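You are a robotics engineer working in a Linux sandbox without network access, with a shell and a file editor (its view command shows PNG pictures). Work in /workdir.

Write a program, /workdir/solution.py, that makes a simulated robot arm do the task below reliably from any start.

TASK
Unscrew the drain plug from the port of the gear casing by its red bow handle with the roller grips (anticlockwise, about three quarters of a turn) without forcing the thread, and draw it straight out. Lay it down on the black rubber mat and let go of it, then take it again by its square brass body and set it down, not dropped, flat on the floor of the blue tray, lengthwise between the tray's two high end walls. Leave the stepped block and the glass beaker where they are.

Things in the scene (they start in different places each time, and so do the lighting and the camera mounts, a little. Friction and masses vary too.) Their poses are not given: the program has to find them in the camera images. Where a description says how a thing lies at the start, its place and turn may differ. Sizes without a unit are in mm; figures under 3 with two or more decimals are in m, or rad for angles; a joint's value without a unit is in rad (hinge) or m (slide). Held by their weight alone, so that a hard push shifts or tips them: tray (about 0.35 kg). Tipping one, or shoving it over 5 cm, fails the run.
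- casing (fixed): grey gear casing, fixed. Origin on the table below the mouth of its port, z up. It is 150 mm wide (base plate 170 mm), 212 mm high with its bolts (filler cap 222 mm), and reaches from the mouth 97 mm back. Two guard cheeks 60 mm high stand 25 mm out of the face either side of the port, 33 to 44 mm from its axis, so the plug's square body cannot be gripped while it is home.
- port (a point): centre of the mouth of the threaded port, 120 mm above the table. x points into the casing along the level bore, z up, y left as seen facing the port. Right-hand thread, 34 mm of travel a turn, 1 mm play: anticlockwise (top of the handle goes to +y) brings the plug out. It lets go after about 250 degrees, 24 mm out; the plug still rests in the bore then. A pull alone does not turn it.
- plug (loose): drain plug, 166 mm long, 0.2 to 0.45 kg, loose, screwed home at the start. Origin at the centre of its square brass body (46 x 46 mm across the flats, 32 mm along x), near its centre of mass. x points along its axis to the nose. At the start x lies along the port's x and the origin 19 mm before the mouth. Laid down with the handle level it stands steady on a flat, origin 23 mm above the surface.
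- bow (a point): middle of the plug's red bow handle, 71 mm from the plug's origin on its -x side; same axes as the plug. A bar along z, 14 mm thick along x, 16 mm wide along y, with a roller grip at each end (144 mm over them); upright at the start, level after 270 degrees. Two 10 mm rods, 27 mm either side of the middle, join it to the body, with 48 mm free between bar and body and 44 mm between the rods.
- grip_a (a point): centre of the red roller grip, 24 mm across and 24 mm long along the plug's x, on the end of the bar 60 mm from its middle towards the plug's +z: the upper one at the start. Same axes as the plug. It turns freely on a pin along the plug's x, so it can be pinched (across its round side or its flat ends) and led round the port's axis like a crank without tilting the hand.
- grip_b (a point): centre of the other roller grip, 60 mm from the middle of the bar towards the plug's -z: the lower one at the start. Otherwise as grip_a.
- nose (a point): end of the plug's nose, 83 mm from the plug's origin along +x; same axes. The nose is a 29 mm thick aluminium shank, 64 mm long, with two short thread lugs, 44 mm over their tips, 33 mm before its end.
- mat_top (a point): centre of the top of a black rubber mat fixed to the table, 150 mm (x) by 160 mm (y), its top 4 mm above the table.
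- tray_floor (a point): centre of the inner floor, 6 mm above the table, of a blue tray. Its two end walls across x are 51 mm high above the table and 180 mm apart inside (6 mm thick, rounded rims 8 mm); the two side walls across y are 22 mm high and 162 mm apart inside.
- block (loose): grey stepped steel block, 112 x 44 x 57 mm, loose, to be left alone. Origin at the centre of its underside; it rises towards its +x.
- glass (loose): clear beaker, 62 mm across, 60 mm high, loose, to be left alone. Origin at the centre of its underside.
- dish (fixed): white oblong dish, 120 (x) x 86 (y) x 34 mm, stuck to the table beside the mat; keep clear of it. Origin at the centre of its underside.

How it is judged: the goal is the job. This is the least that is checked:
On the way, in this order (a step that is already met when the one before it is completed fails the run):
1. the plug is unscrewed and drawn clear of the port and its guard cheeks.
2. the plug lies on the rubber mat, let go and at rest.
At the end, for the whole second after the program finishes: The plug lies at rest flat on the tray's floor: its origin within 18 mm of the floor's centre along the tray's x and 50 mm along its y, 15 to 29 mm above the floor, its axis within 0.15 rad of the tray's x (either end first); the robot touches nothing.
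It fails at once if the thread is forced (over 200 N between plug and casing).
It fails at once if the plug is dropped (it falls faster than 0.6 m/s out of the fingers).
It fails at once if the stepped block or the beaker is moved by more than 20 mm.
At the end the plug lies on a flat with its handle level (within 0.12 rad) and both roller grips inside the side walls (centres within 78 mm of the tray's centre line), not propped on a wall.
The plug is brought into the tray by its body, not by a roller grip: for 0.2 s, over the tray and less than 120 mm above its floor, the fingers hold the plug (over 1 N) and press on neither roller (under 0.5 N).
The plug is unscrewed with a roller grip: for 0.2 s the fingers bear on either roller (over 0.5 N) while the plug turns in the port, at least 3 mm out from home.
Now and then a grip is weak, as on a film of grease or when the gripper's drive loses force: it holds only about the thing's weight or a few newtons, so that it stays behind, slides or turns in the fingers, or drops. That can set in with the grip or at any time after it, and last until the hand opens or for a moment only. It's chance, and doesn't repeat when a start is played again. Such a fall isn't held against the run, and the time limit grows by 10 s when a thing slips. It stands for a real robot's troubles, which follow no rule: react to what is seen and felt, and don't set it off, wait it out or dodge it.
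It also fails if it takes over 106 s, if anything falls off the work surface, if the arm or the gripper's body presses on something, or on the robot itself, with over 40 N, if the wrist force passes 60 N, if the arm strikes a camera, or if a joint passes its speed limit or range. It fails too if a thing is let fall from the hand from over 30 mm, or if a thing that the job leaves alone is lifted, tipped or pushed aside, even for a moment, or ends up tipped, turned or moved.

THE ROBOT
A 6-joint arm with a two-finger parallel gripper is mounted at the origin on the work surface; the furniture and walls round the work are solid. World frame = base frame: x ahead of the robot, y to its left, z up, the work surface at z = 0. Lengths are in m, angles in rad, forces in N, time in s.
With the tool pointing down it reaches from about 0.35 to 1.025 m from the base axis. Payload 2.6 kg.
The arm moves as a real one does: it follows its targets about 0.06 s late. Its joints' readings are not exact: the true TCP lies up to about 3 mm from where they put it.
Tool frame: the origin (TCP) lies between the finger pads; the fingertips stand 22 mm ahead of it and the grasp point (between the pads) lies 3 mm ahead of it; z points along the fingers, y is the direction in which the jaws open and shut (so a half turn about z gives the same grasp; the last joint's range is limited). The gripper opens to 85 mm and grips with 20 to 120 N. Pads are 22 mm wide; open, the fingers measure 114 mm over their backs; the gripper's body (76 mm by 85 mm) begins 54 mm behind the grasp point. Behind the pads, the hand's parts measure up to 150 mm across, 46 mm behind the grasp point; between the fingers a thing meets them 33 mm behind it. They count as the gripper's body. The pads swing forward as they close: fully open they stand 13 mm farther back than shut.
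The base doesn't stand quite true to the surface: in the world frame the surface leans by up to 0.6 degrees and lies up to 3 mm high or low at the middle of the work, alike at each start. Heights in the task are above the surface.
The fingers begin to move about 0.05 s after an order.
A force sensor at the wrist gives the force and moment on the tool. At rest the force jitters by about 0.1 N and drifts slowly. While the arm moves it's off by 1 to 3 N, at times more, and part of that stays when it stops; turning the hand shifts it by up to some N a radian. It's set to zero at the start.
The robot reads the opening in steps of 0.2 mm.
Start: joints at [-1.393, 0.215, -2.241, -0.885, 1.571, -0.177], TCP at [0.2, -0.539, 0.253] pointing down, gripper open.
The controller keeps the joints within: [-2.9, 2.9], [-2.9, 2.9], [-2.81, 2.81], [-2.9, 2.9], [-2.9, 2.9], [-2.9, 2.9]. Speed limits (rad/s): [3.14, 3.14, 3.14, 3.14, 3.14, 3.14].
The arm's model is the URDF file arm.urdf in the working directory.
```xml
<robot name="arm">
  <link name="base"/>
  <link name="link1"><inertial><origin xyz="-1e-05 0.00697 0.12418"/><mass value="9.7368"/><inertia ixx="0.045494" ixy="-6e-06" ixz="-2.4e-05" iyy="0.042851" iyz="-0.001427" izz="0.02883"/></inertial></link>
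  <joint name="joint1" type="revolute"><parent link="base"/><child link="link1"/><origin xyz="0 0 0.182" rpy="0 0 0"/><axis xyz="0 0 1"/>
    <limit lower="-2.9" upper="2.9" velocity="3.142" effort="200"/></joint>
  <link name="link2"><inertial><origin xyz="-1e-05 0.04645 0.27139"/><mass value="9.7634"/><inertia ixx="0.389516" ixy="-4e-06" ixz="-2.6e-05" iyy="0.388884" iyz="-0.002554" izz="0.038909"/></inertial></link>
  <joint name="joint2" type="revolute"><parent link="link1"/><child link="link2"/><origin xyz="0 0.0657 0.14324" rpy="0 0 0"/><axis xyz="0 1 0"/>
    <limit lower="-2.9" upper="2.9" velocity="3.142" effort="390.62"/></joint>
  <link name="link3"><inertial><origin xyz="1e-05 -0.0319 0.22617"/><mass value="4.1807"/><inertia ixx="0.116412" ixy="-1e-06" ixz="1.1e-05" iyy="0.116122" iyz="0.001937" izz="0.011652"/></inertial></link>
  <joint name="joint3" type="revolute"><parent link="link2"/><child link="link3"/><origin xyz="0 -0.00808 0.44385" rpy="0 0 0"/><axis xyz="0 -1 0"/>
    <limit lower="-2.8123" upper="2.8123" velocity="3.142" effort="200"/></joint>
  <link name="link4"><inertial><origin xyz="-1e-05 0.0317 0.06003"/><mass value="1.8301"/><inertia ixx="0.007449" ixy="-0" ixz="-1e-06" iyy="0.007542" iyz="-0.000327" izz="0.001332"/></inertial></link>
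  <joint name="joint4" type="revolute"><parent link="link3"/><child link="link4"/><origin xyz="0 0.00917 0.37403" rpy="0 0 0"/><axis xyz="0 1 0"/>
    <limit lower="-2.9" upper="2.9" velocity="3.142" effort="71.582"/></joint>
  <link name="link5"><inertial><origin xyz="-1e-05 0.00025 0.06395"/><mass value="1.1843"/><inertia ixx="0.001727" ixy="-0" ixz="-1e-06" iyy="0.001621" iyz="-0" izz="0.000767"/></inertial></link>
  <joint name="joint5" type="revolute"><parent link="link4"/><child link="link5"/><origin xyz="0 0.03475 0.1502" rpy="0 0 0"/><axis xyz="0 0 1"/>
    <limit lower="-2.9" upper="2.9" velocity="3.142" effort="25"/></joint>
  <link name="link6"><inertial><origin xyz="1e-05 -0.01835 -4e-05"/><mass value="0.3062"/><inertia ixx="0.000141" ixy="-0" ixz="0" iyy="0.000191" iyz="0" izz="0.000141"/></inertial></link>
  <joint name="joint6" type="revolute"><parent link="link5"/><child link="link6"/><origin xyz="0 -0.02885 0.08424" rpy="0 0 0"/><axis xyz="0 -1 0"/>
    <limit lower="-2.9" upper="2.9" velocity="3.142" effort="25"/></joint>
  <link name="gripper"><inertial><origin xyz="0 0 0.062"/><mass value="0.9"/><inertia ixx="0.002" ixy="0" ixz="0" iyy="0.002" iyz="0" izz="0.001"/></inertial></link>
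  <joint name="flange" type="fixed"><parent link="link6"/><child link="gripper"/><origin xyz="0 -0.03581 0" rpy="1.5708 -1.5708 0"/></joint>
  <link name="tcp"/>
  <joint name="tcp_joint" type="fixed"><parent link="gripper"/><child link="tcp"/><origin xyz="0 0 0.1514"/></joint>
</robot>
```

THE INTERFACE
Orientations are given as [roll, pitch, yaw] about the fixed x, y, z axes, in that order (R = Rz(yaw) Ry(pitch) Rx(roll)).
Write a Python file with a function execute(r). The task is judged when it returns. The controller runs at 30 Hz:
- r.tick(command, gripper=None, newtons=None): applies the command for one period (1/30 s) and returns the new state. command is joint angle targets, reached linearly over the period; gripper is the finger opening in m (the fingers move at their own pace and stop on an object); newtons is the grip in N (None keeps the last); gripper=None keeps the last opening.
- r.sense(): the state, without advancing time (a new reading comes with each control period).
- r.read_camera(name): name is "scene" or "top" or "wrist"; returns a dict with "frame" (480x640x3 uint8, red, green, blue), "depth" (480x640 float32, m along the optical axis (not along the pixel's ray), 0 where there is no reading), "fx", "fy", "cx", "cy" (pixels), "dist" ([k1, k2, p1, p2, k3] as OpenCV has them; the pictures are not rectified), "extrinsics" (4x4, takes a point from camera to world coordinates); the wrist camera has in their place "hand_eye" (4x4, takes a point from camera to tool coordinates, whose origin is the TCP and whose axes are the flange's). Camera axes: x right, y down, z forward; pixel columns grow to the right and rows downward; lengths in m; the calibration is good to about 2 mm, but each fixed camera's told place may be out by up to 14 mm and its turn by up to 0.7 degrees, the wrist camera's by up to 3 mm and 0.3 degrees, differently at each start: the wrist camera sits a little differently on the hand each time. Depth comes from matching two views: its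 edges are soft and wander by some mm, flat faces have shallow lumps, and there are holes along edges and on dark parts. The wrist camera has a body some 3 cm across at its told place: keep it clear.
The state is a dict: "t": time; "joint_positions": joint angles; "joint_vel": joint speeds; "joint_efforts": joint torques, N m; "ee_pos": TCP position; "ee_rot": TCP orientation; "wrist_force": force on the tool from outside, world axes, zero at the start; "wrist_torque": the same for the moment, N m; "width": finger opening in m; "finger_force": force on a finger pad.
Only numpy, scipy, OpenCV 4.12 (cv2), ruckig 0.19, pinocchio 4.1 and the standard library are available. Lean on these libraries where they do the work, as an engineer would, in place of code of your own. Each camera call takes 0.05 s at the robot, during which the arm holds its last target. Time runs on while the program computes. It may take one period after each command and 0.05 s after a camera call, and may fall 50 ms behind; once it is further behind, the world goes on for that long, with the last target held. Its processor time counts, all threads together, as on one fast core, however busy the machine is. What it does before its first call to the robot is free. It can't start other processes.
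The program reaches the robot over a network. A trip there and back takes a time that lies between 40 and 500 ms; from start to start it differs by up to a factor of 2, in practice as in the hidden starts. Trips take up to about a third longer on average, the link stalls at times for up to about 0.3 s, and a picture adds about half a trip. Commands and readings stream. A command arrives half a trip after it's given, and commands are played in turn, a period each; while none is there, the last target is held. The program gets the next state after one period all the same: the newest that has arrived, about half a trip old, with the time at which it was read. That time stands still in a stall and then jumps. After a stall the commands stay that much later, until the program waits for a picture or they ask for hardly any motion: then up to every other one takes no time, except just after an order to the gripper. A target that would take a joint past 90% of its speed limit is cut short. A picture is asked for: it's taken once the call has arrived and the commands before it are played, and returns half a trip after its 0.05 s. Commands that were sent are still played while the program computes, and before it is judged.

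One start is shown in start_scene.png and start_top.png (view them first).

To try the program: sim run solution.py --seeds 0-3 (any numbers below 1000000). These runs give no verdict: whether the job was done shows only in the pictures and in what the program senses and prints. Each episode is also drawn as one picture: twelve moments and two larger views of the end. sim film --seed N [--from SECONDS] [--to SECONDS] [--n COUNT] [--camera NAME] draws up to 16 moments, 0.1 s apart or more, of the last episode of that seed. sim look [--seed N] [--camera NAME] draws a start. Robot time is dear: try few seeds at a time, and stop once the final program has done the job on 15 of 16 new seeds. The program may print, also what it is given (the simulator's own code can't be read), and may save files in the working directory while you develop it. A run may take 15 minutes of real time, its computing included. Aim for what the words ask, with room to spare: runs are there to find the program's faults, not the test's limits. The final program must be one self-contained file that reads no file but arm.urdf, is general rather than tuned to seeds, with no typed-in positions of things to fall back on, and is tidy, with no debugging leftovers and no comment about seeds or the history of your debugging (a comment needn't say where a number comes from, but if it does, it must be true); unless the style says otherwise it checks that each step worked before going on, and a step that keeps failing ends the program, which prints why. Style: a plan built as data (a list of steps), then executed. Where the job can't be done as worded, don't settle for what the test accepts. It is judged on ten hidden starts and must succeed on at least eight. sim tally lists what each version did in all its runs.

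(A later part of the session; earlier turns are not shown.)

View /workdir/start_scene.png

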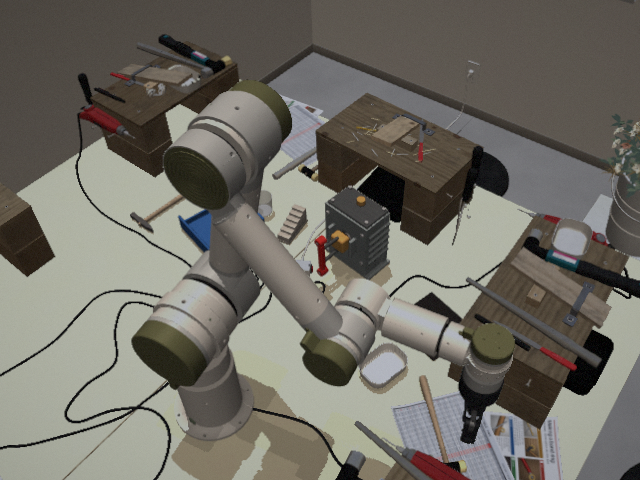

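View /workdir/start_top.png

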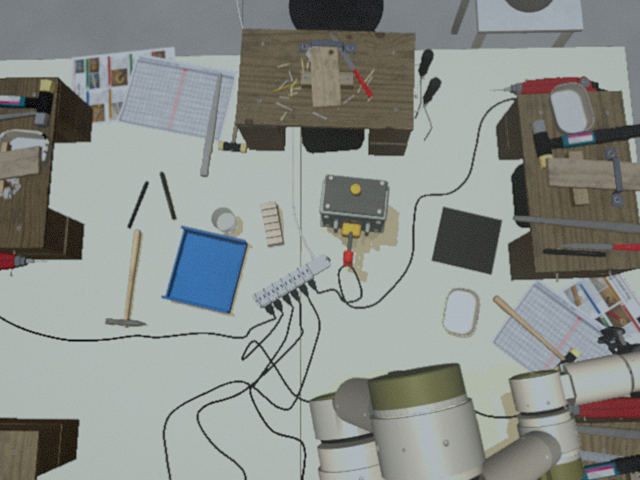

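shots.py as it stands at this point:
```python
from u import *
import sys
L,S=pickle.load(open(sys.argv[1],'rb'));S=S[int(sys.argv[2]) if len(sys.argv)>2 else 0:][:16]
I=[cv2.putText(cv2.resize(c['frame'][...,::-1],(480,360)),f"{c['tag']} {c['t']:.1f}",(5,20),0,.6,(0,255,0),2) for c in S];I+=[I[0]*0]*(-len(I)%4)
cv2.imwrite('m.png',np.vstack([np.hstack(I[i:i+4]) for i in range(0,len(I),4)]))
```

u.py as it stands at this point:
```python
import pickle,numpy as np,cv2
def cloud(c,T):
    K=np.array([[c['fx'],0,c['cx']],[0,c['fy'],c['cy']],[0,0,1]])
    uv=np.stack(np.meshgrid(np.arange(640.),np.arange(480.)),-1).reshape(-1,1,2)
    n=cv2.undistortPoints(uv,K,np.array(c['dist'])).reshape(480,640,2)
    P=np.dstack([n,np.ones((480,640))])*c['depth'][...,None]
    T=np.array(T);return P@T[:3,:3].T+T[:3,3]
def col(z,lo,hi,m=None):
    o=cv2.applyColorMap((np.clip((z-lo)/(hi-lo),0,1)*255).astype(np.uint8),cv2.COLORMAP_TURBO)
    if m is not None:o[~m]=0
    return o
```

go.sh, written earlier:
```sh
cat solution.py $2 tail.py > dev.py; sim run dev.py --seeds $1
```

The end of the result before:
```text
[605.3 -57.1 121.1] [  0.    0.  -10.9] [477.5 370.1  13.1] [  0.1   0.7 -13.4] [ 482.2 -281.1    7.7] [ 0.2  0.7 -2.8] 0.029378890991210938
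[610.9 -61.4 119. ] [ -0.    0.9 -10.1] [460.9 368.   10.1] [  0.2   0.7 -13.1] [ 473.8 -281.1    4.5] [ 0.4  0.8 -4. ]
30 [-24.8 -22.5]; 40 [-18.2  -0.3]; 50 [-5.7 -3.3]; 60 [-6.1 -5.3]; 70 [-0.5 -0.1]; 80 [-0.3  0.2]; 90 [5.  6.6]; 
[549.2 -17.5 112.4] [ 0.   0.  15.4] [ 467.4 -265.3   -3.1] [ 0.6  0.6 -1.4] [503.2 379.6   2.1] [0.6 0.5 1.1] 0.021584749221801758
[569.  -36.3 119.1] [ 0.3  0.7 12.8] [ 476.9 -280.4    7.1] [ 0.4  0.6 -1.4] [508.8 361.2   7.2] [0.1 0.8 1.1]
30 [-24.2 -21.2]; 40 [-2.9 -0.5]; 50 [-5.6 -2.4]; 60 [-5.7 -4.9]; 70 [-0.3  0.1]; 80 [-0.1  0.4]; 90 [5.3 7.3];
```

```bash
cd /workdir; touch verbose; sh go.sh 0
```

```text
seed 0: ran (65.72 s, 0.11 s of it while the program computed)
  peaks (forces smoothed over 0.04 s; joint_speed as a share of its limit): {'wrist_N': 21.87, 'joint_speed': 0.7}
  printed:
       #0.0 survey F0 
       #2.8 measure_mat F4 [ 476.2 -280.4    5. ] [ 0.3  0.8 -4. ]
       #5.0 measure_tray F7 [468.4 368.7  10.5] [  0.2   0.6 -13. ]
       #8.7 measure_port F11 [609.2 -57.8 118. ] [-0.   1.  -9.8]
       #16.9 crank_to F16 turn 90.8 [-28.1  -1.    0.3] [-0.8 -1.7 -0.1]
       #28.4 crank_to F14 turn 269.7 [-45.6   0.   -1.2] [ 0.3 -3.1 -1.2]
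       #38.8 check_grip F6 [3.  0.  6.7] [180.   -8.1  -0. ]
       #38.8 draw_out F8 
       #41.5 check_grip F6 [3.  0.  6.7] [180.   -8.2  -0. ]
       #47.8 lay_on_mat F16 [-0.7  0.4 23. ] [ 0.1 -0.2  0.1]
       #53.4 check_grip F7 [0.9 0.  5.3] [-180.    -3.1    0. ]
       #53.4 pick_up F26 
       #57.6 check_grip F6 [1.  0.  5.3] [180.   -3.1  -0. ]
       #64.2 set_in_tray F9 [-0.3  0.2 23. ] [-0.  -0.2 -0.1] tray [464.  369.9   9.7] [  0.1   0.7 -13.1]
       log d/r_76538.pkl min q3 -2.61
seed 0 drawn, picture: /workdir/pics/film_4_0.png
1 run
```

```bash
cd /workdir; python3 shots.py d/r_76538.pkl
cat > tr.py <<'E'
from u import *
import sys
L,S=pickle.load(open(sys.argv[1],'rb'));t=np.array([l[2]['t'] for l in L]);a,b=(float(sys.argv[2]),float(sys.argv[3])) if len(sys.argv)>2 else (0,t[-1])
def pan(Y,lo,hi,st,name):
    im=np.full((260,1800,3),255,np.uint8);X=lambda t:((t-a)/(b-a)*1800);V=lambda y:260-(y-lo)/(hi-lo)*260
    for g in np.arange(lo,hi,st):cv2.line(im,(0,int(V(g))),(1800,int(V(g))),(220,)*3);cv2.putText(im,'%g'%round(g,2),(0,int(V(g))),0,.4,0)
    for g in range(int(a),int(b)+1,2 if b-a>30 else 1):cv2.line(im,(int(X(g)),0),(int(X(g)),260),(220,)*3);cv2.putText(im,str(g),(int(X(g)),255),0,.4,0)
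    for y,c in zip(np.array(Y).T,[(0,0,255),(0,160,0),(255,0,0)]):cv2.polylines(im,[np.c_[X(t),V(y)].astype(np.int32)],False,c)
    return cv2.putText(im,name,(60,15),0,.5,0)
g=lambda k:np.array([l[2][k] for l in L])
cv2.imwrite('t.png',np.vstack([pan(g('wrist_force'),-30,30,10,'F'),pan(g('wrist_torque'),-2,2,.5,'M'),pan(np.c_[g('width')*1000,g('finger_force')],0,100,10,'width,ff'),pan(g('ee_pos')[:,2:],0,.35,.05,'z')]))
E
python3 tr.py d/r_76538.pkl
```

View /workdir/m.png

View /workdir/t.png

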